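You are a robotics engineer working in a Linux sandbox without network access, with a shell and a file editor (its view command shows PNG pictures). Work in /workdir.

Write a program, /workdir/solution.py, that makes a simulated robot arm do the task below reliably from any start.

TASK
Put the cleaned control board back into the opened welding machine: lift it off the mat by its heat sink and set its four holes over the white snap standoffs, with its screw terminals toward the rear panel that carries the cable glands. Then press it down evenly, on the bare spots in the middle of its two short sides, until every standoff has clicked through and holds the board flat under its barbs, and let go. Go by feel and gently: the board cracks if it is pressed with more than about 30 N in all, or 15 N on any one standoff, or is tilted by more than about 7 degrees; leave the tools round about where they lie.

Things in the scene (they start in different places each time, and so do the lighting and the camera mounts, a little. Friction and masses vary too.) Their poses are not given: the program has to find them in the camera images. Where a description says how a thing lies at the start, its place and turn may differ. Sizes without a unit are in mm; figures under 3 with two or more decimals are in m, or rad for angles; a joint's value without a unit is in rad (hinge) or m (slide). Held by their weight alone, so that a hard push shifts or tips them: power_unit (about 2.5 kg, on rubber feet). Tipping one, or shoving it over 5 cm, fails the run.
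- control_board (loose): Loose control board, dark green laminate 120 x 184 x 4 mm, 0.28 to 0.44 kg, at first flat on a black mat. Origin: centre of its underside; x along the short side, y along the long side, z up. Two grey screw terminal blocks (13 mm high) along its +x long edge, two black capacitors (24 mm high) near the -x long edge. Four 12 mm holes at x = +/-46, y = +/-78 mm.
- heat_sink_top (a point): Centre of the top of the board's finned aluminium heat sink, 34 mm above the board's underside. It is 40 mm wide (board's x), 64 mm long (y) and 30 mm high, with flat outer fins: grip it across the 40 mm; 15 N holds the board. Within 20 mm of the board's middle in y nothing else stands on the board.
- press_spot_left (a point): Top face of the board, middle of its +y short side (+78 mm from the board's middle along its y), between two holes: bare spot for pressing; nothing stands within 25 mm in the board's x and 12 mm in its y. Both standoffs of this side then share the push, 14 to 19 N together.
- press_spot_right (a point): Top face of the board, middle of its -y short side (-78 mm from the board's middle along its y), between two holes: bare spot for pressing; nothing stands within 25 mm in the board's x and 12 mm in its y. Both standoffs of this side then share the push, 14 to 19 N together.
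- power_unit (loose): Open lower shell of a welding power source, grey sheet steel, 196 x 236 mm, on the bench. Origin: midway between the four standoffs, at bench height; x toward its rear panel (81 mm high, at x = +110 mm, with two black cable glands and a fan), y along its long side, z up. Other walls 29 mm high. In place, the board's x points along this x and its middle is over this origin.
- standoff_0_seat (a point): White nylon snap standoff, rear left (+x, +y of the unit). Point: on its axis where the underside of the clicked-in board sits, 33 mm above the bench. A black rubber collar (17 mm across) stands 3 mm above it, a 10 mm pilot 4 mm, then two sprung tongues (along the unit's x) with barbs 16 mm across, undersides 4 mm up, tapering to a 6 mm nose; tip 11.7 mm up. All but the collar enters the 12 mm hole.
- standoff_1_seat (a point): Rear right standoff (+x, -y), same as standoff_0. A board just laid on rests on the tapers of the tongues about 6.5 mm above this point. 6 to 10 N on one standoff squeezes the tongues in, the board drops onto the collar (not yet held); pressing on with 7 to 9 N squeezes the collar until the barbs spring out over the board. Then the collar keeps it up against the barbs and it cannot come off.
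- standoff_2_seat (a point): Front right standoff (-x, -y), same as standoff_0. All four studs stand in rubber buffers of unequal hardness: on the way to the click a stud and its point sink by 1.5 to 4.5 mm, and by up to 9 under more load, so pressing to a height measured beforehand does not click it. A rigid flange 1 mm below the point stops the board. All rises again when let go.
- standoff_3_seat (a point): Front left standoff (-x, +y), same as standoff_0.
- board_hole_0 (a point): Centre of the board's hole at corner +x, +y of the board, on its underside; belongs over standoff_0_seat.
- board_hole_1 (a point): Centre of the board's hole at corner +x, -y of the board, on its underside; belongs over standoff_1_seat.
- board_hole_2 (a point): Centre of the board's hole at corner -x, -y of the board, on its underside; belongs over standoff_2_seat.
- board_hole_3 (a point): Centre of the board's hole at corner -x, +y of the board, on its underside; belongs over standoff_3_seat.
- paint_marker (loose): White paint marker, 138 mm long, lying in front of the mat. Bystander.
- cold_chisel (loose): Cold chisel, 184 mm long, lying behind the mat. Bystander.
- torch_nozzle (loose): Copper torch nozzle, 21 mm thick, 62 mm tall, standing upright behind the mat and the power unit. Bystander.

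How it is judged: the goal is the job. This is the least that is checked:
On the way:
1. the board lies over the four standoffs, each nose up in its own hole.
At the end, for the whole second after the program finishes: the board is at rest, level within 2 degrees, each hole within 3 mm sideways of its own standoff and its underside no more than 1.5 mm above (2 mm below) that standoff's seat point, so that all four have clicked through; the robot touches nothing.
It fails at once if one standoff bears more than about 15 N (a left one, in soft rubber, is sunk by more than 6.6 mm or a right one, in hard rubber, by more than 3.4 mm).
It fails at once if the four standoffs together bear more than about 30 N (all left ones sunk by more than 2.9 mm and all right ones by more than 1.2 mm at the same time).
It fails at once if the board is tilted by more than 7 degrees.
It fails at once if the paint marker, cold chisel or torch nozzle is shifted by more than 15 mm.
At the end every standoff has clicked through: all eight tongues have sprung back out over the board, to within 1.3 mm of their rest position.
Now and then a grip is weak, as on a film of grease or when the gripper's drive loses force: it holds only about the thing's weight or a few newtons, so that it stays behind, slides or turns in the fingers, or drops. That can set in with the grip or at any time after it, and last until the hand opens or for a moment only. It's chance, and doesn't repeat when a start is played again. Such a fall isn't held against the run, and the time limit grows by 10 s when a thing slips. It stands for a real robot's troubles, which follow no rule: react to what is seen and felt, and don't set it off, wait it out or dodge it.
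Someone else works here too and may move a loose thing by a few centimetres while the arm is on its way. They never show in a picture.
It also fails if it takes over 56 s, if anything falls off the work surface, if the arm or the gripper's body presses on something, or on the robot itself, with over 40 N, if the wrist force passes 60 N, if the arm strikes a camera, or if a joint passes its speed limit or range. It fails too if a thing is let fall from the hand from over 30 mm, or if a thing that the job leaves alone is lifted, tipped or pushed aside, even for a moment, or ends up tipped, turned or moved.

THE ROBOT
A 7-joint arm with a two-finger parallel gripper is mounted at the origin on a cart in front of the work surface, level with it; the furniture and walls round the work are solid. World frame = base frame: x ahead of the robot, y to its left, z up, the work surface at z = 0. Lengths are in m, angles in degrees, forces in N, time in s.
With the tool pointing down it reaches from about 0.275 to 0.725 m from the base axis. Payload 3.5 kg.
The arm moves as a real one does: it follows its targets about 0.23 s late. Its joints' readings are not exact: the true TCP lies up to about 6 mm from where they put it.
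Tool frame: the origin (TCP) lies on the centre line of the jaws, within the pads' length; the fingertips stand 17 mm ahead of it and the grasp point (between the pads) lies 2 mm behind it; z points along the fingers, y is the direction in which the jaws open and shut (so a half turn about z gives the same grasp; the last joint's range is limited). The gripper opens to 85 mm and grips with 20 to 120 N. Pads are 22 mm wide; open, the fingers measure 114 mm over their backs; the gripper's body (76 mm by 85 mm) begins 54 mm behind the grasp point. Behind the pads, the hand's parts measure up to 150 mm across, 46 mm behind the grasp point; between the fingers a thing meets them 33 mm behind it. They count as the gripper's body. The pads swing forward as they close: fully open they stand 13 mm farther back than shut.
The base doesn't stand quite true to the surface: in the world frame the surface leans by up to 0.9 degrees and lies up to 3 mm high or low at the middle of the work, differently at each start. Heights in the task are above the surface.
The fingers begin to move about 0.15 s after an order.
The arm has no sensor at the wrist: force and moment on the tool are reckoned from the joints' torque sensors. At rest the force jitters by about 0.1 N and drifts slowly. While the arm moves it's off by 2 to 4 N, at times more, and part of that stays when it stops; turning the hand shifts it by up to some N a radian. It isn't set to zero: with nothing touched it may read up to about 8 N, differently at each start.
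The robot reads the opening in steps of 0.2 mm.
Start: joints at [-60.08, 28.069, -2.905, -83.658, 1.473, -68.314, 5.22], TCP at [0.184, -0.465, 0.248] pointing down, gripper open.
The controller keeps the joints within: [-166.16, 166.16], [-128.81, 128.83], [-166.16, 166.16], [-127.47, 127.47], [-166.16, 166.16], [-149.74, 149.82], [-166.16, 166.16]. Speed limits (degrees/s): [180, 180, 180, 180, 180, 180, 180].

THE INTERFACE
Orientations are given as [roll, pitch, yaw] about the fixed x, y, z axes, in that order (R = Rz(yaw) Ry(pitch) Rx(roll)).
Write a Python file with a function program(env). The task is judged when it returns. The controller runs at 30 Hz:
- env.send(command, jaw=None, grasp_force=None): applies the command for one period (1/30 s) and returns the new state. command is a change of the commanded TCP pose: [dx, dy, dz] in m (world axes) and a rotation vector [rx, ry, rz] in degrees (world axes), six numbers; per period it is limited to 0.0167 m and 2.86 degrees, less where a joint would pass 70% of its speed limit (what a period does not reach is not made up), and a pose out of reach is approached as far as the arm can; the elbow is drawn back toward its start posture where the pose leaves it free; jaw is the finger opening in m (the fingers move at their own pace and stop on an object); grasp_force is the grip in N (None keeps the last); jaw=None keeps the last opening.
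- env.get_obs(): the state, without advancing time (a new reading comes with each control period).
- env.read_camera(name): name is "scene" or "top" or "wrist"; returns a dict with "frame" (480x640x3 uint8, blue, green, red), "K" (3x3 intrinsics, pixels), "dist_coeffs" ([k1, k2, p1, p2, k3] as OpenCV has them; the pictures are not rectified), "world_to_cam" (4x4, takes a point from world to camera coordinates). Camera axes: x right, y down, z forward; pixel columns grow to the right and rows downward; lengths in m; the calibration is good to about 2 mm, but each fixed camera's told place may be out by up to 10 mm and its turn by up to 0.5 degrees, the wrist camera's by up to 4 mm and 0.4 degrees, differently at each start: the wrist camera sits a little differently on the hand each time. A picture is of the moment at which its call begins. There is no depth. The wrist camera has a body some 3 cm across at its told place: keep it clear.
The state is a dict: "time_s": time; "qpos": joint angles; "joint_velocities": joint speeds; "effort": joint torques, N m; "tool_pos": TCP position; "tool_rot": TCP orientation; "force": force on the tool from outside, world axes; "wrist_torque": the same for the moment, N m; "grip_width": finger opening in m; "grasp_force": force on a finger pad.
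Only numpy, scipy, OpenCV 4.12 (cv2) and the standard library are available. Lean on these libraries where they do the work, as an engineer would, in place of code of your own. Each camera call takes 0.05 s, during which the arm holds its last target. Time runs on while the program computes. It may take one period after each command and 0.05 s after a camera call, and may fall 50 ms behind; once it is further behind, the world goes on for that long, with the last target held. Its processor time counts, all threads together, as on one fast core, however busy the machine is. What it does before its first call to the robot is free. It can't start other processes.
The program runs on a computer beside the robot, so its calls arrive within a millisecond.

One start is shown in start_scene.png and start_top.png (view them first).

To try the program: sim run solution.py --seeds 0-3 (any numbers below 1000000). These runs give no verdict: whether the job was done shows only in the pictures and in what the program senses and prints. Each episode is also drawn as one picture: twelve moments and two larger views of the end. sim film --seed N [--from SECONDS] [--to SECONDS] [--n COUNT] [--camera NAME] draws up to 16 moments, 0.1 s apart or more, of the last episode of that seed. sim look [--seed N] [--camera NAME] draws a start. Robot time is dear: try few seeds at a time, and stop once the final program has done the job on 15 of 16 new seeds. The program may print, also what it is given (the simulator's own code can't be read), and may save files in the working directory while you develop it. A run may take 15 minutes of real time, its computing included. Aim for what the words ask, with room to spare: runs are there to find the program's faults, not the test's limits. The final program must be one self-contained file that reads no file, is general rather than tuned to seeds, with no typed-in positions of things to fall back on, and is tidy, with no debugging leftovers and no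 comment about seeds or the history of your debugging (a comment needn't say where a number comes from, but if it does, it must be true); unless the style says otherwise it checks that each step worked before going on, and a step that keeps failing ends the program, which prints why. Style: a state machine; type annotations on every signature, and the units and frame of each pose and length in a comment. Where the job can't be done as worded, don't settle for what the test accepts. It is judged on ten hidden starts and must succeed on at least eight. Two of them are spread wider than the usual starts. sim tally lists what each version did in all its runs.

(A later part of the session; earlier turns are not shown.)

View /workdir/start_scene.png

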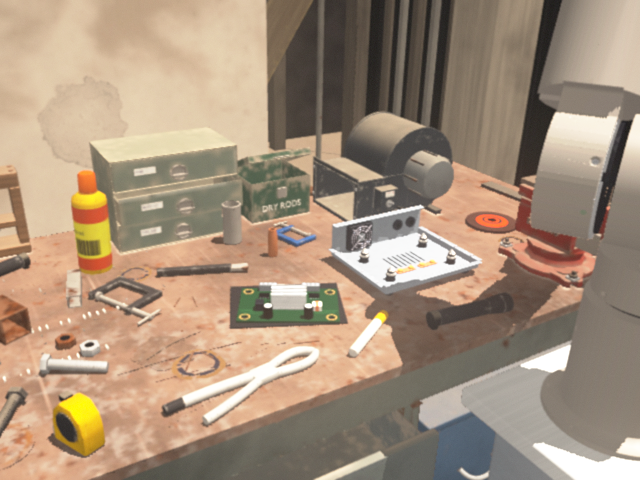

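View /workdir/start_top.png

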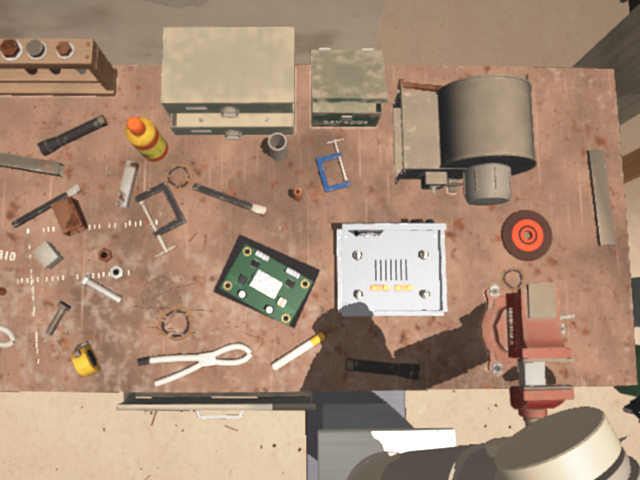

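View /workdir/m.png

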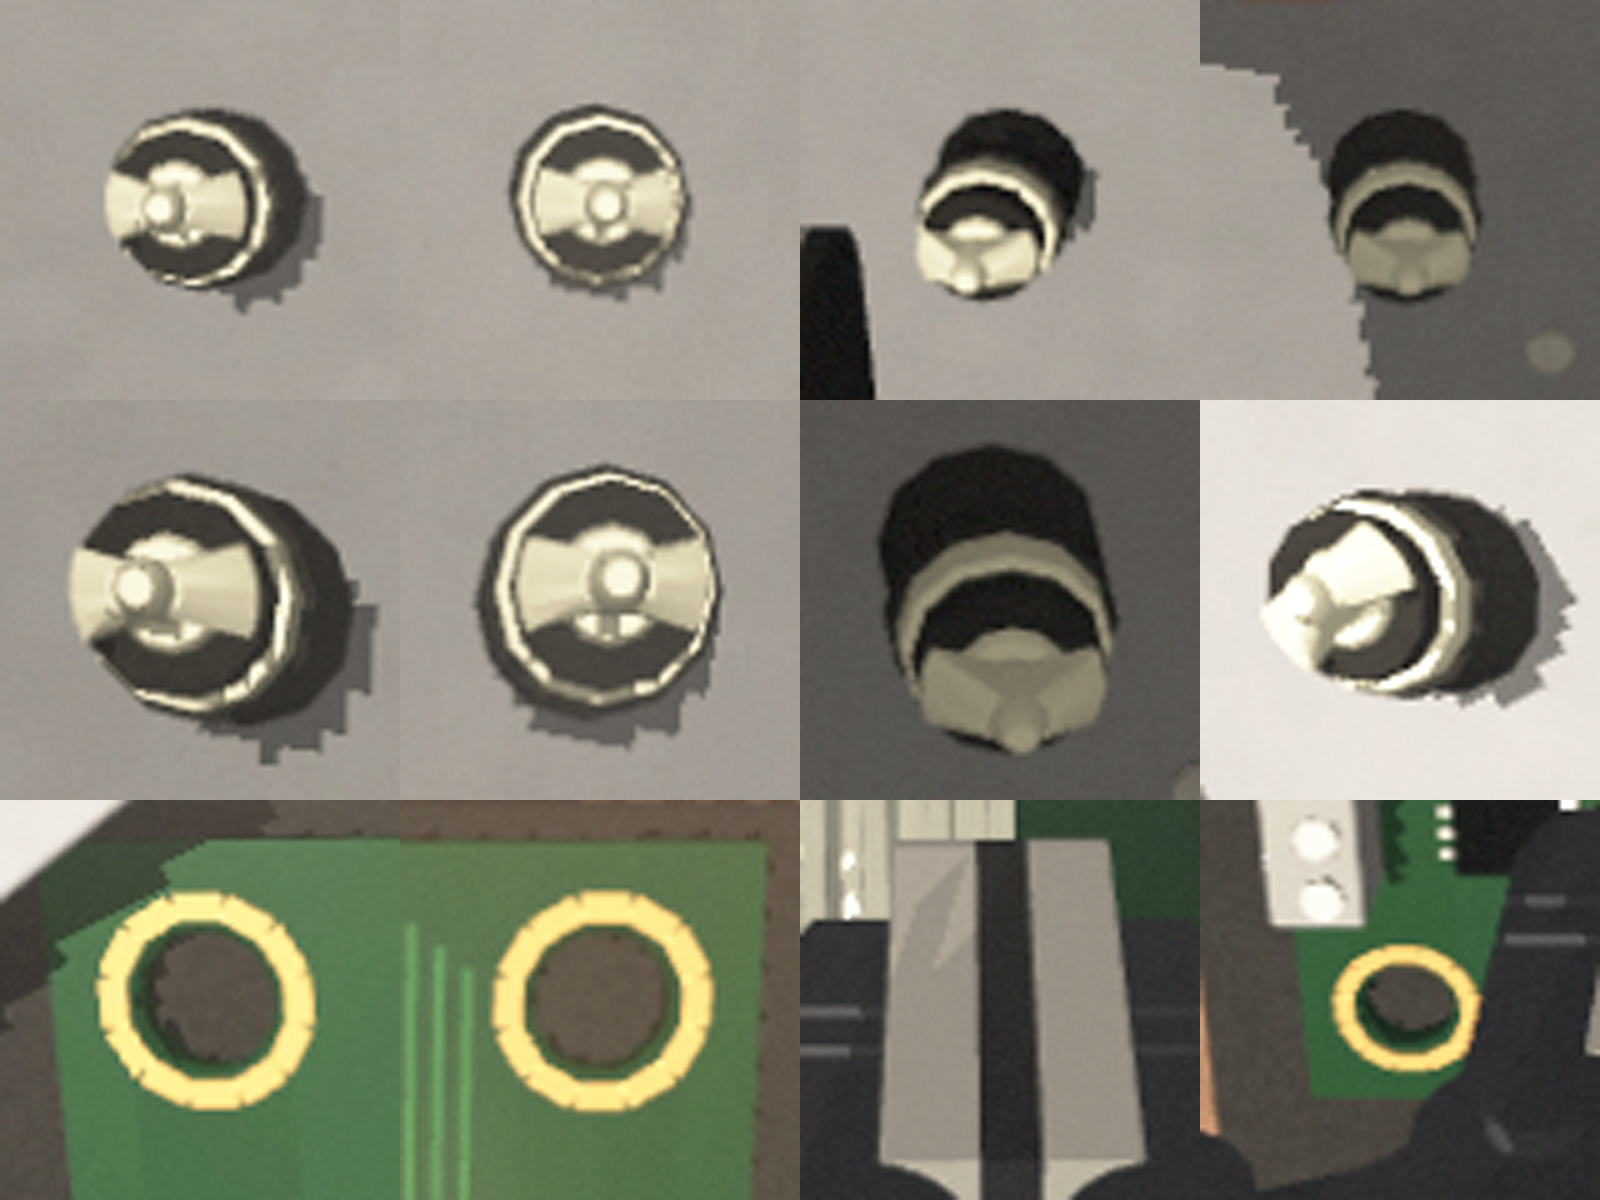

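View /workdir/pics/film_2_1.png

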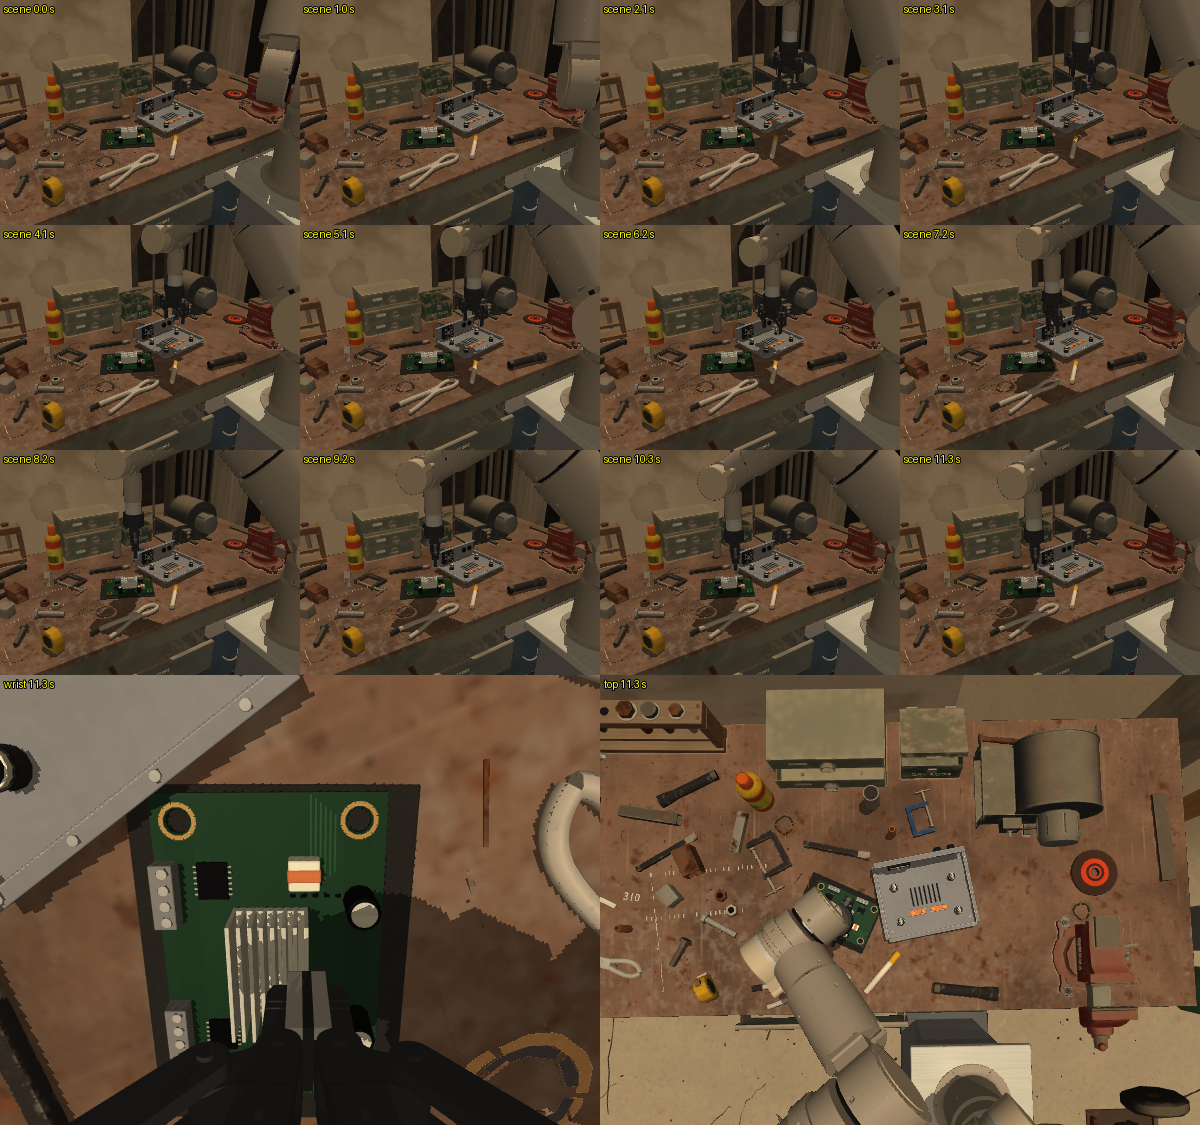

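```bash
cd /workdir/dev; cat > a1.py <<'E'
import pickle,numpy as np,cv2
from scipy.spatial.transform import Rotation as R
np.set_printoptions(precision=4,suppress=True)
D,L=pickle.load(open('p1.pkl','rb'))
def pnp(c,P,uv):
    ok,r,t=cv2.solvePnP(np.array(P,float),np.array(uv,float),c['K'],c['dist_coeffs'],flags=cv2.SOLVEPNP_SQPNP)
    r,t=cv2.solvePnPRefineLM(np.array(P,float),np.array(uv,float),c['K'],c['dist_coeffs'],r,t)
    T=np.eye(4);T[:3,:3]=cv2.Rodrigues(r)[0];T[:3,3]=t[:,0];return np.linalg.inv(c['world_to_cam'])@T
def rect(c,T,z,s=.00025,h=(.13,.13)):
    x=np.arange(h[0],-h[0],-s);y=np.arange(h[1],-h[1],-s);X,Y=np.meshgrid(x,y,indexing='ij')
    P=np.stack([X,Y,X*0+z],-1).reshape(-1,3);M=c['world_to_cam']@T
    uv=cv2.projectPoints(P,cv2.Rodrigues(M[:3,:3])[0],M[:3,3],c['K'],c['dist_coeffs'])[0].reshape(*X.shape,2).astype('f4')
    I=cv2.remap(c['frame'],uv,None,cv2.INTER_CUBIC)
    for k in range(-12,13,2):
        a=int((h[0]-k*.01)/s);cv2.line(I,(0,a),(2000,a),(255,255,0),1);cv2.putText(I,str(k*10),(0,a),0,.4,(255,255,0))
        a=int((h[1]-k*.01)/s);cv2.line(I,(a,0),(a,2000),(255,255,0),1);cv2.putText(I,str(k*10),(a,10),0,.4,(255,255,0))
    return I
c=D['u1'][0];T=pnp(c,[[.046,-.078,.0435],[-.046,-.078,.0435],[.046,.078,.0435],[-.046,.078,.0435]],[[183.8,103],[349,102.3],[203.8,349],[344.5,350]]);print(T)
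A=rect(c,T,.003)
c=D['b1'][0];T=pnp(c,[[.046,-.078,.004],[-.046,-.078,.004],[.046,.078,.004],[-.046,.078,.004]],[[207,132],[371.5,130.5],[224.5,373],[365,373]]);print(T)
B=rect(c,T,.004)
cv2.imwrite('../m.png',np.hstack([A,B[:,100:-100]]))
f=D['u1'][0]['frame'];g=cv2.imread('../pics/look_7.png')
cv2.imwrite('../m2.png',np.vstack([np.hstack([cv2.resize(i[320:480,a:a+160],None,fx=4,fy=4) for a in(60,430)]) for i in (f,g)]))
import matplotlib;matplotlib.use('Agg');import matplotlib.pyplot as plt
t=np.array([o['time_s'] for o,_ in L]);p=np.array([o['tool_pos'] for o,_ in L]);q=np.array([s for _,s in L]);F=np.array([o['force'] for o,_ in L])
fig,a=plt.subplots(4,figsize=(14,12));a[0].plot(t,p[:,2]-.004,t,q[:,2]);a[1].plot(t,F);a[2].plot(t,[o['grip_width'] for o,_ in L]);a[3].plot(t,p-q-(p-q)[-1]);a[3].set_ylim(-.003,.003);plt.savefig('../m3.png')
E
python3 a1.py
```

View /workdir/m.png

View /workdir/m2.png

View /workdir/m3.png

```text
[[ 0.9848 -0.1732  0.0115  0.5466]
 [ 0.1732  0.9849  0.0002  0.1118]
 [-0.0113  0.0018  0.9999  0.0039]
 [ 0.      0.      0.      1.    ]]
[[ 0.9087  0.4174  0.0027  0.5147]
 [-0.4174  0.9087 -0.01    0.3413]
 [-0.0066  0.008   0.9999  0.0061]
 [ 0.      0.      0.      1.    ]]
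Traceback (most recent call last):
  File "/workdir/dev/a1.py", line 25, in <module>
    import matplotlib;matplotlib.use('Agg');import matplotlib.pyplot as plt
    ^^^^^^^^^^^^^^^^^
ModuleNotFoundError: No module named 'matplotlib'
```

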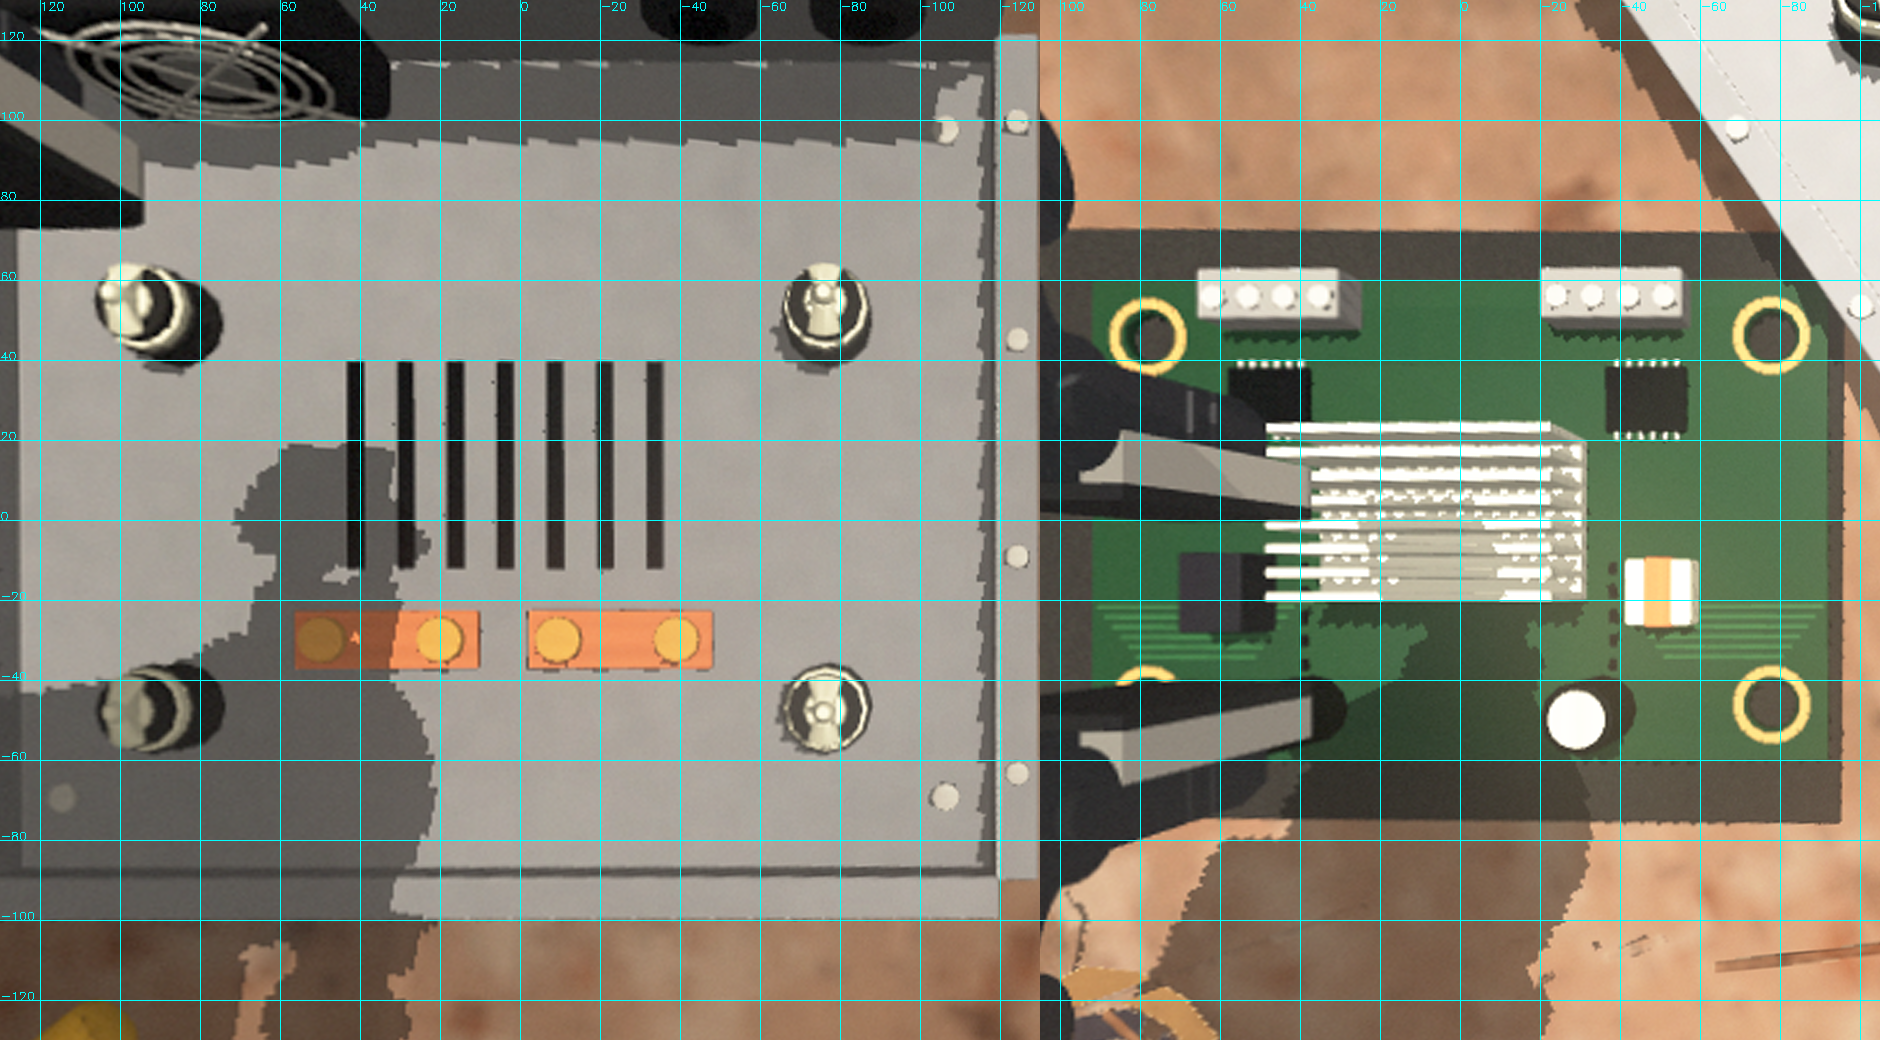

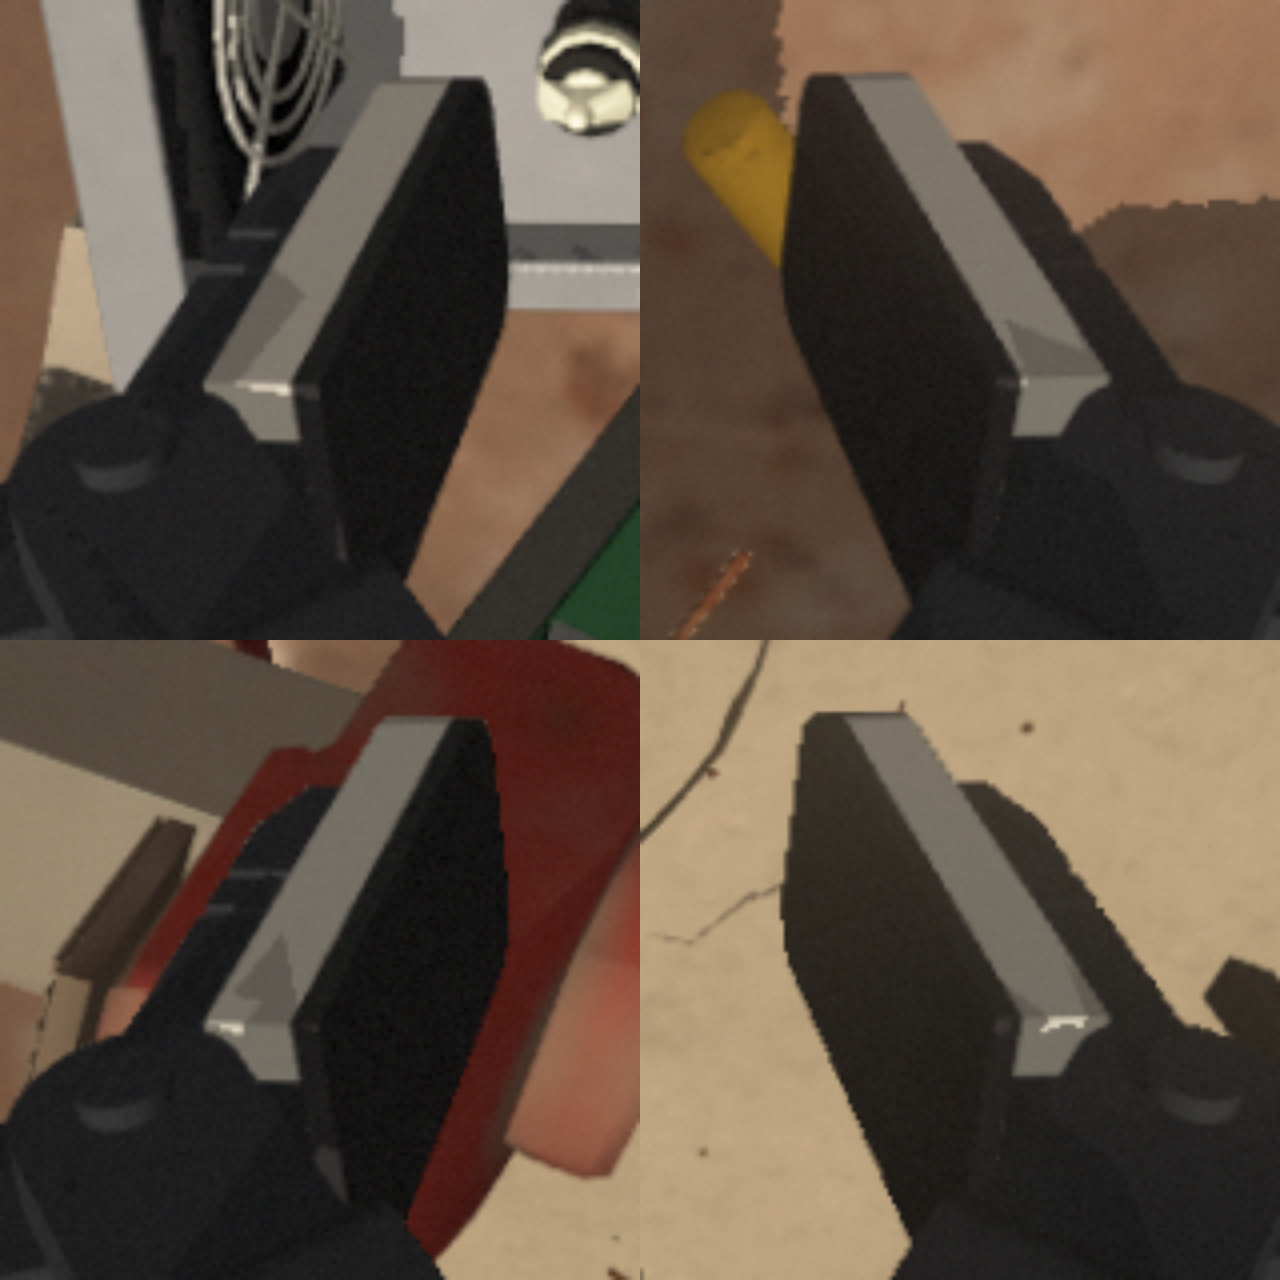

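```text
The path /workdir/m3.png does not exist. Please provide a valid path.
```

```bash
cd /workdir/dev; cat > plot.py <<'E'
import numpy as np,cv2
COL=[(0,0,220),(0,150,0),(220,0,0),(0,0,0),(200,0,200),(0,160,200)]
def panel(x,ys,title='',W=1500,H=300,yl=None):
    I=np.full((H,W,3),255,'u1');x=np.asarray(x);ys=np.asarray(ys,float).reshape(len(x),-1)
    lo,hi=yl or (ys.min(),ys.max()+1e-9);X=lambda v:(50+(v-x.min())/np.ptp(x)*(W-60));Y=lambda v:(H-20-(v-lo)/(hi-lo)*(H-30))
    def ticks(a,b,n):
        s=10**np.floor(np.log10((b-a)/n));s*=min(k for k in(1,2,5,10) if (b-a)/(s*k)<=n);return np.arange(np.ceil(a/s)*s,b,s)
    for v in ticks(lo,hi,12): cv2.line(I,(50,int(Y(v))),(W,int(Y(v))),(225,)*3);cv2.putText(I,f'{v:.4g}',(0,int(Y(v))+4),0,.4,(0,0,0))
    for v in ticks(x.min(),x.max(),W//50): cv2.line(I,(int(X(v)),0),(int(X(v)),H-20),(225,)*3);cv2.putText(I,f'{v:.4g}',(int(X(v))-8,H-5),0,.4,(0,0,0))
    for k in range(ys.shape[1]): cv2.polylines(I,[np.c_[X(x),np.clip(Y(ys[:,k]),-5,H+5)].astype('i4')],False,COL[k%6],1,cv2.LINE_AA)
    cv2.putText(I,title,(60,18),0,.55,(0,0,0));return I
E
python3 - <<'E'
import pickle,numpy as np,cv2
from plot import panel
D,L=pickle.load(open('p1.pkl','rb'))
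t=np.array([o['time_s'] for o,_ in L]);p=np.array([o['tool_pos'] for o,_ in L]);q=np.array([s for _,s in L]);F=np.array([o['force'] for o,_ in L])
cv2.imwrite('../m3.png',np.vstack([panel(t,np.c_[p[:,2]-.004,q[:,2]],'z'),panel(t,F,'F'),panel(t,[o['grip_width'] for o,_ in L]),panel(t,1e3*(p-q-(p-q)[-1]),yl=(-3,3))]))
E
```

View /workdir/m3.png

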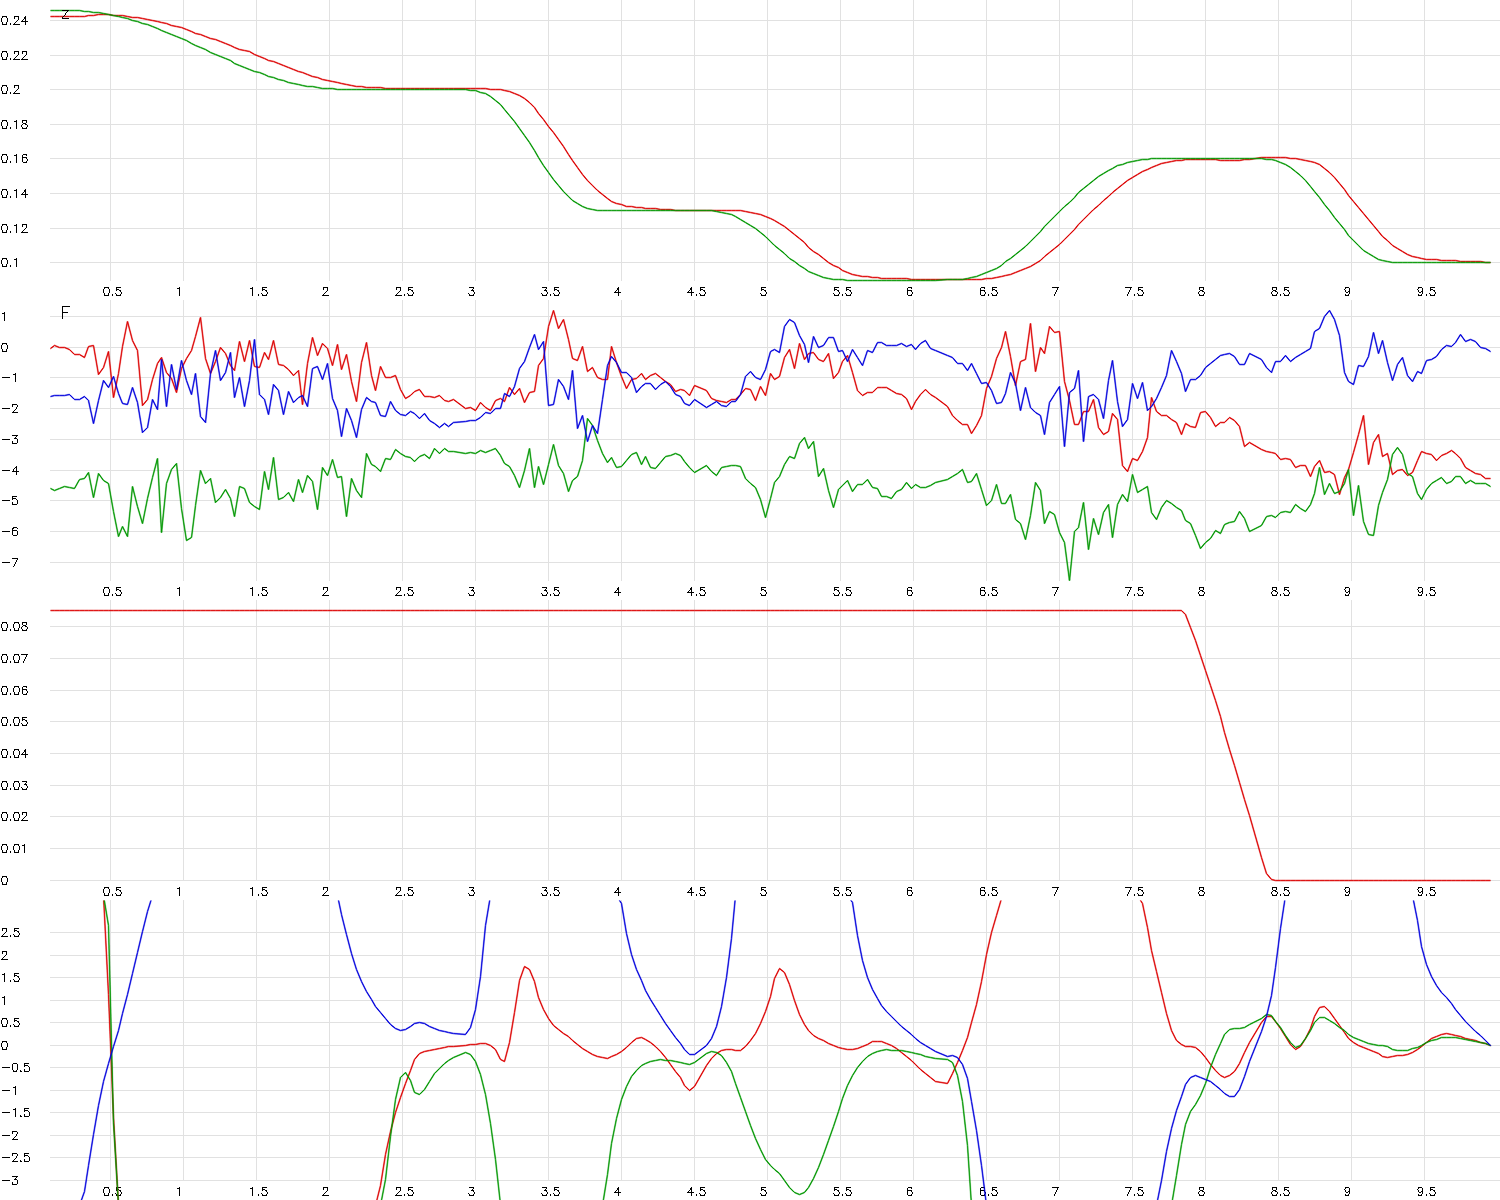

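```bash
cd /workdir/dev; cat > vision.py <<'E'
"""Seat the control board on the four snap standoffs of the welding machine.

Units: m, s, N; angles in rad unless a name or comment says degrees.
Frames: world (robot base), tool (TCP), camera, board and unit, as in the task.
A Pose is a 4x4 matrix that takes points from a thing's frame to the world frame,
unless its name (a_from_b) or a comment says otherwise.
"""
from __future__ import annotations

from dataclasses import dataclass
from enum import Enum, auto
from typing import Any, Callable, Optional

import cv2
import numpy as np
from scipy.optimize import least_squares
from scipy.spatial.transform import Rotation

Array = np.ndarray
Pose = np.ndarray

# ---------------------------------------------------------------- the parts
# Hole and standoff axes: (x, y) in m, the same in the board and unit frames.
CORNERS = np.array([[0.046, 0.078], [0.046, -0.078], [-0.046, -0.078], [-0.046, 0.078]])
BOARD_TOP = 0.004        # m, board frame z of the laminate's top face
SINK_TOP = 0.034         # m, board frame z of the heat sink's top
SINK_WIDTH = 0.040       # m, along the board's x
SPOT_Y = 0.078           # m, board frame |y| of the press spots
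SEAT_Z = 0.033           # m, unit frame z of the clicked-in board's underside
TAPER_REST = 0.0065      # m above the seat: underside of a board just laid on
NOSE_TIP = 0.0117        # m above the seat
HOLES = np.c_[CORNERS, np.zeros(4)]              # m, board frame
RINGS = np.c_[CORNERS, np.full(4, BOARD_TOP)]    # m, board frame: gold rings round the holes
SEATS = np.c_[CORNERS, np.full(4, SEAT_Z)]       # m, unit frame


# ---------------------------------------------------------------- geometry
def make_pose(position: Any = (0, 0, 0), rotvec: Any = (0, 0, 0)) -> Pose:
    """Pose from a position (m) and a rotation vector (rad), both in the parent frame."""
    pose = np.eye(4)
    pose[:3, :3] = Rotation.from_rotvec(rotvec).as_matrix()
    pose[:3, 3] = position
    return pose


def apply(pose: Pose, points: Any) -> Array:
    """Points (m, in the pose's own frame) in its parent frame."""
    return np.asarray(points, float) @ pose[:3, :3].T + pose[:3, 3]


def yaw_of(pose: Pose) -> float:
    """Heading (rad) of the pose's x axis about its parent's z."""
    return float(np.arctan2(pose[1, 0], pose[0, 0]))


def wrap(angle: float) -> float:
    """The angle (rad) brought into -pi..pi."""
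    return (angle + np.pi) % (2 * np.pi) - np.pi


def circle(radius: float, z: float, start: float = 0.0, stop: float = 360.0) -> Array:
    """Points (m) on an arc round the z axis, from start to stop degrees."""
    angle = np.radians(np.linspace(start, stop, 25))
    return np.c_[radius * np.cos(angle), radius * np.sin(angle), np.full(25, z)]


# ---------------------------------------------------------------- pictures
@dataclass
class View:
    """One picture with its calibration."""
    frame: Array
    intrinsics: Array        # pixels
    distortion: Array
    camera_from_world: Pose

    def project(self, points: Array) -> Array:
        """Pixels (column, row) of world points (m), shape (..., 3)."""
        local = apply(self.camera_from_world, points)
        flat = local[..., :2] / local[..., 2:]
        square = np.minimum((flat ** 2).sum(-1, keepdims=True), 2.0)
        k1, k2, _, _, k3 = self.distortion
        flat = flat * (1 + square * (k1 + square * (k2 + square * k3)))
        return flat * np.diag(self.intrinsics)[:2] + self.intrinsics[:2, 2]

    def sample(self, points: Array) -> Array:
        """Colours (blue, green, red) at a grid of world points (m); NaN outside the picture."""
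        return cv2.remap(self.frame.astype(np.float32), self.project(points).astype(np.float32),
                         None, cv2.INTER_LINEAR, borderValue=(np.nan,) * 3)


def greenness(colour: Array) -> Array:
    """1 on the laminate, 0 on gold, grey and brown, in light or shade."""
    green, red = colour[..., 1], colour[..., 2]
    return np.clip((green - red) / (green + red + 15) / 0.15, 0, 1)


def redness(colour: Array) -> Array:
    """About 0 on grey steel, 0.15 on the bench and 0.3 on copper, in light or shade."""
    return np.clip((colour[..., 2] - colour[..., 0]) / (colour.sum(-1) + 30), 0, 0.35)


def lightness(colour: Array) -> Array:
    """Brightness, compressed so that shadows count for less."""
    return np.sqrt(colour.mean(-1))


# ---------------------------------------------------------------- rough search
@dataclass(frozen=True)
class Plan:
    """How a thing looks from above: rectangles, painted in order, in one colour feature."""
    feature: Callable[[Array], Array]
    height: float            # m, own frame z of the plane in which it is matched
    ground: float            # feature value round about the thing
    radius: float            # m, half the side of the template
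    patches: tuple           # (x min, x max, |y| min, |y| max in m, own frame; feature value)
    min_score: float


BOARD_PLAN = Plan(greenness, BOARD_TOP, 0.0, 0.12, (
    (-0.060, 0.060, 0.0, 0.092, 1.0),        # laminate
    (-0.020, 0.020, 0.0, 0.032, 0.0),        # heat sink
    (0.046, 0.060, 0.023, 0.057, 0.0),       # terminal blocks
    (0.021, 0.039, 0.037, 0.057, 0.0),       # chips
    (-0.027, -0.009, 0.043, 0.059, 0.0),     # relay and transformer
    (-0.055, -0.039, 0.027, 0.043, 0.0),     # capacitors
), 0.55)
UNIT_PLAN = Plan(redness, 0.02, 0.15, 0.17, (
    (-0.092, 0.116, 0.0, 0.124, 0.0),        # shell
    (-0.036, -0.022, 0.006, 0.050, 0.35),    # copper bars on its floor
), 0.5)
PLAN_STEP = 0.004        # m per pixel of the rough search


def find_roughly(view: View, plan: Plan, base_z: float, centre: Array,
                 reach: tuple[float, float]) -> Optional[Pose]:
    """Level pose of a thing at world height base_z, within reach (x, y) of centre; all in m."""
    def grid(half_x: float, half_y: float) -> list[Array]:
        return np.meshgrid(np.arange(-half_x, half_x + 1e-6, PLAN_STEP),
                           np.arange(-half_y, half_y + 1e-6, PLAN_STEP), indexing="ij")

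    x, y = grid(reach[0] + plan.radius, reach[1] + plan.radius)
    points = np.dstack([x + centre[0], y + centre[1], np.full_like(x, base_z + plan.height)])
    picture = np.nan_to_num(plan.feature(view.sample(points)), nan=plan.ground)
    picture = cv2.GaussianBlur(picture, (3, 3), 0)
    x, y = grid(plan.radius, plan.radius)

    def match(yaw: float) -> tuple[float, float, tuple[int, int]]:
        along = x * np.cos(yaw) + y * np.sin(yaw)
        across = np.abs(y * np.cos(yaw) - x * np.sin(yaw))
        template = np.full(x.shape, plan.ground, np.float32)
        for x0, x1, y0, y1, value in plan.patches:
            template[(along >= x0) & (along <= x1) & (across >= y0) & (across <= y1)] = value
        scores = cv2.matchTemplate(picture, cv2.GaussianBlur(template, (3, 3), 0),
                                   cv2.TM_CCOEFF_NORMED)
        _, score, _, place = cv2.minMaxLoc(scores)
        return score, yaw, place

    best = max(map(match, np.radians(np.arange(0, 360, 10))))[1]
    near = best + np.radians(np.arange(-6, 7, 2))
    score, yaw, (column, row) = max(map(match, np.r_[near, near + np.pi]))
    DEBUG('rough', round(score, 2), round(max(map(match, yaw+np.pi+np.radians([-2,0,2])))[0],2))
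    if score < plan.min_score:
        return None
    offset = np.array([row, column]) * PLAN_STEP - reach
    return make_pose([*(centre[:2] + offset), base_z], [0, 0, yaw])


# ---------------------------------------------------------------- fine search
@dataclass(frozen=True)
class Marker:
    """A small feature, drawn as convex solids from the bottom up and matched in the picture."""
    feature: Callable[[Array], Array]
    solids: tuple            # (points in m about the marker's own point; value, NaN to ignore)
    min_score: float


def cone(radius0: float, z0: float, radius1: float, z1: float, *arc: float) -> Array:
    """Corner points (m) of a cone or cylinder round the z axis, or of a sector (degrees)."""
    return np.vstack([circle(radius0, z0, *arc), circle(radius1, z1, *arc)])


RING = Marker(greenness, (
    (circle(0.0130, 0.0), 1.0),              # laminate
    (circle(0.0097, 0.0), 0.0),              # gold ring
    (circle(0.0075, 0.0), np.nan),           # whatever shows in the hole
), 0.65)
STANDOFF = Marker(lightness, (
    (cone(0.0120, -0.022, 0.0115, 0.0), 0.7),            # floor round about
    (cone(0.0105, -0.022, 0.0105, -0.004), 0.0),         # rubber buffer
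    (cone(0.0100, -0.003, 0.0100, -0.001), 0.8),         # flange
    (cone(0.0085, -0.001, 0.0085, 0.003), 0.1),          # collar
    (cone(0.0050, 0.003, 0.0050, 0.004), 1.0),           # pilot
    (cone(0.0080, 0.004, 0.0030, 0.010, -30, 30), 1.0),  # tongues
    (cone(0.0080, 0.004, 0.0030, 0.010, 150, 210), 1.0),
    (cone(0.0030, 0.004, 0.0025, 0.011), 1.0),           # nose
), 0.6)


def find_marker(view: View, marker: Marker, pose: Pose, point: Array,
                reach: float) -> Optional[Array]:
    """Pixel of the marker expected at point (m, in the pose's frame), give or take reach (m)."""
    fine = 4
    outlines = [view.project(apply(pose, solid + point)) for solid, _ in marker.solids]
    corner = np.floor(np.vstack(outlines).min(0)).astype(int)
    size = np.ceil(np.vstack(outlines).max(0)).astype(int) - corner + 1
    depth = apply(view.camera_from_world @ pose, point)[2]
    margin = int(reach * view.intrinsics[0, 0] / depth) + 2
    low = np.maximum(corner - margin, 0)
    high = np.minimum(corner + size + margin, view.frame.shape[1::-1])
    if depth < 0.05 or (high - low < size + 2).any():
        return None

    canvas = np.full(size[::-1] * fine, np.nan, np.float32)
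    for outline, (_, value) in zip(outlines, marker.solids):
        hull = cv2.convexHull(((outline - corner + 0.5) * fine - 0.5).astype(np.float32))
        cv2.fillConvexPoly(canvas, np.round(hull * 16).astype(np.int32), value, shift=4)
    template = cv2.resize(canvas, tuple(size), interpolation=cv2.INTER_AREA)
    window = marker.feature(view.frame[low[1]:high[1], low[0]:high[0]].astype(np.float32))
    scores = cv2.matchTemplate(window, np.nan_to_num(template), cv2.TM_CCOEFF_NORMED,
                               mask=np.isfinite(template).astype(np.uint8))
    scores[~(np.abs(scores) <= 1)] = 0
    _, score, _, (column, row) = cv2.minMaxLoc(scores)
    DEBUG('   marker', round(score, 2))
    inside = 0 < column < scores.shape[1] - 1 and 0 < row < scores.shape[0] - 1
    if score < marker.min_score or not inside:
        return None
    lines = scores[row, column - 1:column + 2], scores[row - 1:row + 2, column]
    fraction = np.array([(c - a) / (2 * (2 * b - a - c) + 1e-9) for a, b, c in lines])
    return view.project(apply(pose, point)) + low + (column, row) + fraction - corner


LOOSE = np.array([0.05, 0.05, 0.03, 0.2, 0.2, 0.5])          # spreads for refine: anywhere near
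ON_PLANE = np.array([0.05, 0.05, 0.0005, 0.002, 0.002, 0.5])  # ... slid over the same surface
PIXEL_NOISE = 0.3


def refine(view: View, guess: Pose, markers: list[tuple[Marker, Array]], reach: float,
           spread: Array, needed: int) -> Optional[Pose]:
    """The pose that puts the markers (m, own frame) where they are seen.

    reach (m) is how far from the guess they are sought. spread is how far the guess may be
    out along (m) and about (rad) its own axes. None unless `needed` markers agree.
    """
    pose = guess
    for search in (reach, 0.002):
        seen = [(point, pixel) for marker, point in markers
                if (pixel := find_marker(view, marker, pose, point, search)) is not None]
        if len(seen) < needed:
            return None
        points, pixels = map(np.array, zip(*seen))

        def residuals(change: Array) -> Array:
            moved = guess @ make_pose(change[:3], change[3:])
            misses = (view.project(apply(moved, points)) - pixels) / PIXEL_NOISE
            return np.r_[misses.ravel(), change / spread]

        fit = least_squares(residuals, np.zeros(6), method="lm", x_scale=spread)
        pose = guess @ make_pose(fit.x[:3], fit.x[3:])
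    DEBUG('  fit', len(seen), fit.fun.round(1))
    return pose if np.abs(fit.fun).max() < 6 else None


E
cat > t1.py <<'E'
import pickle,time
def DEBUG(*a): print(*a)
exec(open('vision.py').read())
np.set_printoptions(precision=4,suppress=True)
D,L=pickle.load(open('p1.pkl','rb'))
V=lambda c:View(c['frame'],c['K'],c['dist_coeffs'],c['world_to_cam'])
def sh(T): return None if T is None else (T[:3,3],Rotation.from_matrix(T[:3,:3]).as_euler('xyz',degrees=True))
c=D['top'][0]
for f in [c['frame']]+[cv2.imread(f'../pics/look_{i}.png') for i in range(2,7)]+[cv2.imread('../start_top.png')]:
    v=V(c);v.frame=f
    for p in (BOARD_PLAN,UNIT_PLAN):
        t=time.time();print(sh(find_roughly(v,p,0,np.array([.5,0]),(.24,.6))),time.time()-t)
for n in 'u1','u2','u3':
    v=V(D[n][0]);T=find_roughly(v,UNIT_PLAN,0,np.array([.53,.12]),(.08,.08));print(sh(T))
    t=time.time();print(sh(refine(v,T,[(STANDOFF,p) for p in SEATS],.015,LOOSE,3)),time.time()-t)
for n in 'b1','b2':
    v=V(D[n][0]);T=find_roughly(v,BOARD_PLAN,0,np.array([.5,.35]),(.12,.12));print(sh(T))
    t=time.time();print(sh(refine(v,T,[(RING,p) for p in RINGS],.015,LOOSE,2)),time.time()-t)
E
python3 t1.py
```

```text
rough 1.0 1.0
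(array([0.692, 0.556, 0.   ]), array([  0.,   0., 164.])) 0.5096831321716309
rough 0.88 0.75
(array([0.532, 0.12 , 0.   ]), array([ 0.,  0., 10.])) 0.23251032829284668
rough 1.0 0.76
(array([0.644, 0.48 , 0.   ]), array([  0.,   0., 146.])) 0.19674396514892578
rough 0.95 0.84
(array([ 0.504, -0.036,  0.   ]), array([ 0.,  0., -8.])) 0.24074769020080566
rough 1.0 1.0
(array([0.42 , 0.592, 0.   ]), array([  0.,   0., 176.])) 0.1807711124420166
rough 0.93 0.84
(array([0.5  , 0.056, 0.   ]), array([0., 0., 0.])) 0.24251604080200195
rough 0.91 0.91
(array([0.448, 0.296, 0.   ]), array([  0.,   0., -16.])) 0.20346593856811523
rough 0.93 0.83
(array([ 0.484, -0.04 ,  0.   ]), array([  0.,   0., -10.])) 0.24231171607971191
rough 1.0 1.0
(array([0.608, 0.504, 0.   ]), array([  0.,   0., 176.])) 0.19957399368286133
rough 0.94 0.86
(array([ 0.484, -0.052,  0.   ]), array([ 0.,  0., -4.])) 0.23363089561462402
rough 1.0 1.0
(array([0.624, 0.6  , 0.   ]), array([  0.,   0., 176.])) 0.18455719947814941
rough 0.94 0.86
(array([ 0.444, -0.04 ,  0.   ]), array([ 0.,  0., -6.])) 0.24320483207702637
rough 1.0 1.0
(array([ 0.336, -0.42 ,  0.   ]), array([  0.,   0., 176.])) 0.19667410850524902
rough 0.94 0.86
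(array([0.468, 0.012, 0.   ]), array([0., 0., 0.])) 0.23802518844604492
rough 0.72 0.58
(array([0.546, 0.112, 0.   ]), array([ 0.,  0., 10.]))
   marker 0.82
   marker 0.84
   marker 0.78
   marker 0.85
   marker 0.79
   marker 0.8
   marker 0.72
   marker 0.81
  fit 4 [ 0.3  0.1 -0.   0.   0.1 -0.2 -0.4  0.1  0.  -0.   0.2 -0.1 -0.  -0. ]
(array([0.5471, 0.1117, 0.0054]), array([-0.6352, -0.2982,  9.9325])) 0.20888090133666992
rough 0.68 0.65
(array([0.542, 0.14 , 0.   ]), array([ 0.,  0., 10.]))
   marker 0.24
   marker 0.26
   marker 0.29
   marker 0.2
None 0.0998985767364502
rough 0.77 0.71
(array([0.542, 0.136, 0.   ]), array([0., 0., 8.]))
   marker 0.25
   marker 0.31
   marker 0.24
   marker 0.31
None 0.13920235633850098
rough 0.79 0.75
(array([0.516, 0.346, 0.   ]), array([  0.,   0., -26.]))
   marker 0.71
   marker 0.81
   marker 0.8
   marker 0.4
   marker 0.74
   marker 0.91
   marker 0.85
   marker 0.39
  fit 3 [ 0.   0.  -0.  -0.  -0.   0.   0.  -0.1  0.2 -0.  -0.1  0. ]
(array([0.5148, 0.3414, 0.0054]), array([ -0.16  ,  -1.4515, -24.794 ])) 0.17468738555908203
rough 0.69 0.63
(array([0.516, 0.342, 0.   ]), array([  0.,   0., -24.]))
   marker 0.24
   marker 0.85
   marker 0.82
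   marker 0.21
   marker 0.13
   marker 0.94
   marker 0.89
   marker 0.06
  fit 2 [ 0.  -0.  -0.  -0.  -0.  -0.   0.2 -0.1 -0.  -0. ]
(array([0.5145, 0.3411, 0.0046]), array([ -0.9107,  -0.1689, -24.6825])) 0.13155651092529297
```

```bash
cd /workdir/dev; python3 - <<'E'
s=open('vision.py').read()
a=s.index('def greenness');b=s.index('# ---------------------------------------------------------------- fine search')
s=s[:a]+'''def greenness(colour: Array) -> Array:
    """+1 on the laminate, -1 on gold, grey and brown, in light or shade."""
    green, red = colour[..., 1], colour[..., 2]
    return np.clip(((green - red) / (green + red + 15) - 0.07) / 0.07, -1, 1)


def greyness(colour: Array) -> Array:
    """+1 on grey steel, -1 on the bench and on copper, in light or shade; 0 on black."""
    total = colour.sum(-1)
    redness = (colour[..., 2] - colour[..., 0]) / (total + 1)
    return np.clip((0.10 - redness) / 0.05, -1, 1) * np.clip(total / 100 - 1, 0, 1)


def lightness(colour: Array) -> Array:
    """Brightness, compressed so that shadows count for less."""
    return np.sqrt(colour.mean(-1))


# ---------------------------------------------------------------- rough search
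@dataclass(frozen=True)
class Plan:
    """How a thing looks from above: weighted rectangles, painted in order, in one feature."""
    feature: Callable[[Array], Array]
    height: float            # m, own frame z of the plane in which it is matched
    radius: float            # m, half the side of the template
    patches: tuple           # (x min, x max, |y| min, |y| max in m, own frame; weight)


BOARD_PLAN = Plan(greenness, BOARD_TOP, 0.132, (
    (-0.075, 0.075, 0.0, 0.107, -1.0),       # round about
    (-0.060, 0.060, 0.0, 0.092, 1.0),        # laminate
    (-0.020, 0.020, 0.0, 0.032, -1.0),       # heat sink
    (0.046, 0.060, 0.023, 0.057, -1.0),      # terminal blocks
    (0.021, 0.039, 0.037, 0.057, -1.0),      # chips
    (-0.027, -0.009, 0.043, 0.059, -1.0),    # relay and transformer
    (-0.055, -0.039, 0.027, 0.043, -1.0),    # capacitors
))
UNIT_PLAN = Plan(greyness, 0.015, 0.2, (
    (-0.120, 0.145, 0.0, 0.150, -1.0),       # round about
    (-0.092, 0.116, 0.0, 0.124, 1.0),        # shell
    (-0.036, -0.022, 0.006, 0.050, -6.0),    # copper bars on its floor
))
PLAN_STEP = 0.004        # m per pixel of the rough search
PLAN_SCORE = 0.3         # least share of a perfect match


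def find_roughly(view: View, plan: Plan, base_z: float, centre: Array,
                 reach: tuple[float, float]) -> Optional[Pose]:
    """Level pose of a thing at world height base_z, within reach (x, y) of centre; all in m."""
    def grid(half_x: float, half_y: float) -> list[Array]:
        return np.meshgrid(np.arange(-half_x, half_x + 1e-6, PLAN_STEP),
                           np.arange(-half_y, half_y + 1e-6, PLAN_STEP), indexing="ij")

    x, y = grid(reach[0] + plan.radius, reach[1] + plan.radius)
    points = np.dstack([x + centre[0], y + centre[1], np.full_like(x, base_z + plan.height)])
    picture = np.nan_to_num(plan.feature(view.sample(points)))
    x, y = grid(plan.radius, plan.radius)

    def match(yaw: float, area: Array) -> tuple[float, float, tuple[int, int]]:
        along = x * np.cos(yaw) + y * np.sin(yaw)
        across = np.abs(y * np.cos(yaw) - x * np.sin(yaw))
        template = np.zeros(x.shape, np.float32)
        for x0, x1, y0, y1, weight in plan.patches:
            template[(along >= x0) & (along <= x1) & (across >= y0) & (across <= y1)] = weight
        _, score, _, place = cv2.minMaxLoc(cv2.matchTemplate(area, template, cv2.TM_CCORR))
        return score / np.abs(template).sum(), yaw, place

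    # The outline gives the place and the long axis; the details then tell which way round it is.
    _, yaw, place = max(match(yaw, picture) for yaw in np.radians(np.arange(0, 180, 12)))
    low = np.maximum(np.array(place[::-1]) - 10, 0)
    area = picture[low[0]:low[0] + len(x) + 20, low[1]:low[1] + len(x) + 20]
    near = yaw + np.radians(np.arange(-9, 10, 3))
    score, yaw, place = max(match(yaw, area) for yaw in np.r_[near, near + np.pi])
    DEBUG('rough', round(score, 2), round(max(match(y_,area) for y_ in yaw+np.pi+np.radians([-3,0,3]))[0],2))
    if score < PLAN_SCORE:
        return None
    offset = (low + place[::-1]) * PLAN_STEP - reach
    return make_pose([*(centre[:2] + offset), base_z], [0, 0, yaw])


'''+s[b:]
s=s.replace("(circle(0.0097, 0.0), 0.0),              # gold","(circle(0.0097, 0.0), -1.0),             # gold")
open('vision.py','w').write(s)
E
sed -i 's/^np.set_print/cv2.setNumThreads(1);time.time=time.process_time\nnp.set_print/' t1.py; python3 t1.py | grep -v marker; python3 -m cProfile -s tottime t1.py | grep -A14 tottime
```

```text
rough 0.73 0.57
(array([0.5  , 0.352, 0.   ]), array([  0.,   0., -24.])) 0.941008574
rough 0.85 0.65
(array([0.532, 0.12 , 0.   ]), array([0., 0., 9.])) 0.23515637399999978
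rough 0.73 0.56
(array([0.424, 0.312, 0.   ]), array([  0.,   0., -18.])) 0.14871307200000006
rough 0.88 0.7
(array([ 0.504, -0.036,  0.   ]), array([ 0.,  0., -9.])) 0.18764899199999974
rough 0.47 0.36
(array([0.52 , 0.316, 0.   ]), array([  0.,   0., -39.])) 0.14744233500000004
rough 0.83 0.7
(array([0.496, 0.056, 0.   ]), array([0., 0., 3.])) 0.1898828690000003
rough 0.73 0.58
(array([0.448, 0.296, 0.   ]), array([  0.,   0., -15.])) 0.14889978599999987
rough 0.83 0.67
(array([ 0.48, -0.04,  0.  ]), array([ 0.,  0., -9.])) 0.19217518600000005
rough 0.61 0.48
(array([0.504, 0.252, 0.   ]), array([  0.,   0., -33.])) 0.14622147599999957
rough 0.91 0.73
(array([ 0.484, -0.052,  0.   ]), array([ 0.,  0., -6.])) 0.19033583900000028
rough 0.53 0.41
(array([0.544, 0.372, 0.   ]), array([ 0.,  0., -6.])) 0.1488352129999999
rough 0.82 0.66
(array([ 0.444, -0.04 ,  0.   ]), array([ 0.,  0., -6.])) 0.19209337799999915
rough 0.71 0.54
(array([0.452, 0.3  , 0.   ]), array([  0.,   0., -30.])) 0.14414342300000005
rough 0.84 0.71
(array([0.468, 0.012, 0.   ]), array([ 0.,  0., -3.])) 0.18665379599999987
rough 0.61 0.46
(array([0.546, 0.112, 0.   ]), array([0., 0., 9.]))
  fit 4 [ 0.3  0.1 -0.   0.   0.1 -0.2 -0.4  0.1  0.  -0.   0.2 -0.1 -0.   0. ]
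(array([0.5471, 0.1117, 0.0054]), array([-0.6335, -0.2796,  9.9359])) 0.1815773149999993
rough 0.54 0.42
(array([0.542, 0.128, 0.   ]), array([ 0.,  0., 12.]))
None 0.12357825499999997
rough 0.49 0.4
(array([0.542, 0.128, 0.   ]), array([0., 0., 9.]))
None 0.14398556600000045
rough 0.53 0.44
(array([0.516, 0.342, 0.   ]), array([  0.,   0., -24.]))
  fit 3 [ 0.   0.  -0.  -0.  -0.   0.  -0.  -0.   0.2 -0.  -0.2 -0. ]
(array([0.5148, 0.3414, 0.0053]), array([ -0.2104,  -1.758 , -24.8043])) 0.1548011330000003
rough 0.43 0.35
(array([0.516, 0.342, 0.   ]), array([  0.,   0., -24.]))
  fit 2 [ 0.  -0.  -0.  -0.  -0.  -0.   0.2 -0.1 -0.  -0. ]
(array([0.5145, 0.3411, 0.0046]), array([ -0.9133,  -0.169 , -24.692 ])) 0.13710903299999977
   ncalls  tottime  percall  cumtime  percall filename:lineno(function)
      640    2.914    0.005    2.914    0.005 {matchTemplate}
      433    0.335    0.001    0.418    0.001 <string>:76(project)
      608    0.193    0.000    2.661    0.004 <string>:149(match)
        6    0.159    0.026    0.159    0.026 {imread}
     1532    0.080    0.000    0.080    0.000 {method 'reduce' of 'numpy.ufunc' objects}
      488    0.078    0.000    0.078    0.000 {built-in method marshal.loads}
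    88/85    0.077    0.001    0.085    0.001 {built-in method _imp.create_dynamic}
      879    0.049    0.000    0.050    0.000 <string>:46(apply)
       19    0.031    0.002    0.031    0.002 {remap}
      888    0.030    0.000    0.030    0.000 {method 'astype' of 'numpy.ndarray' objects}
    88/56    0.027    0.000    0.365    0.007 {built-in method _imp.exec_dynamic}
      640    0.025    0.000    0.025    0.000 {minMaxLoc}
  709/671    0.021    0.000    0.057    0.000 {built-in method builtins.__build_class__}
    513/1    0.020    0.000    4.962    4.962 {built-in method builtins.exec}
```

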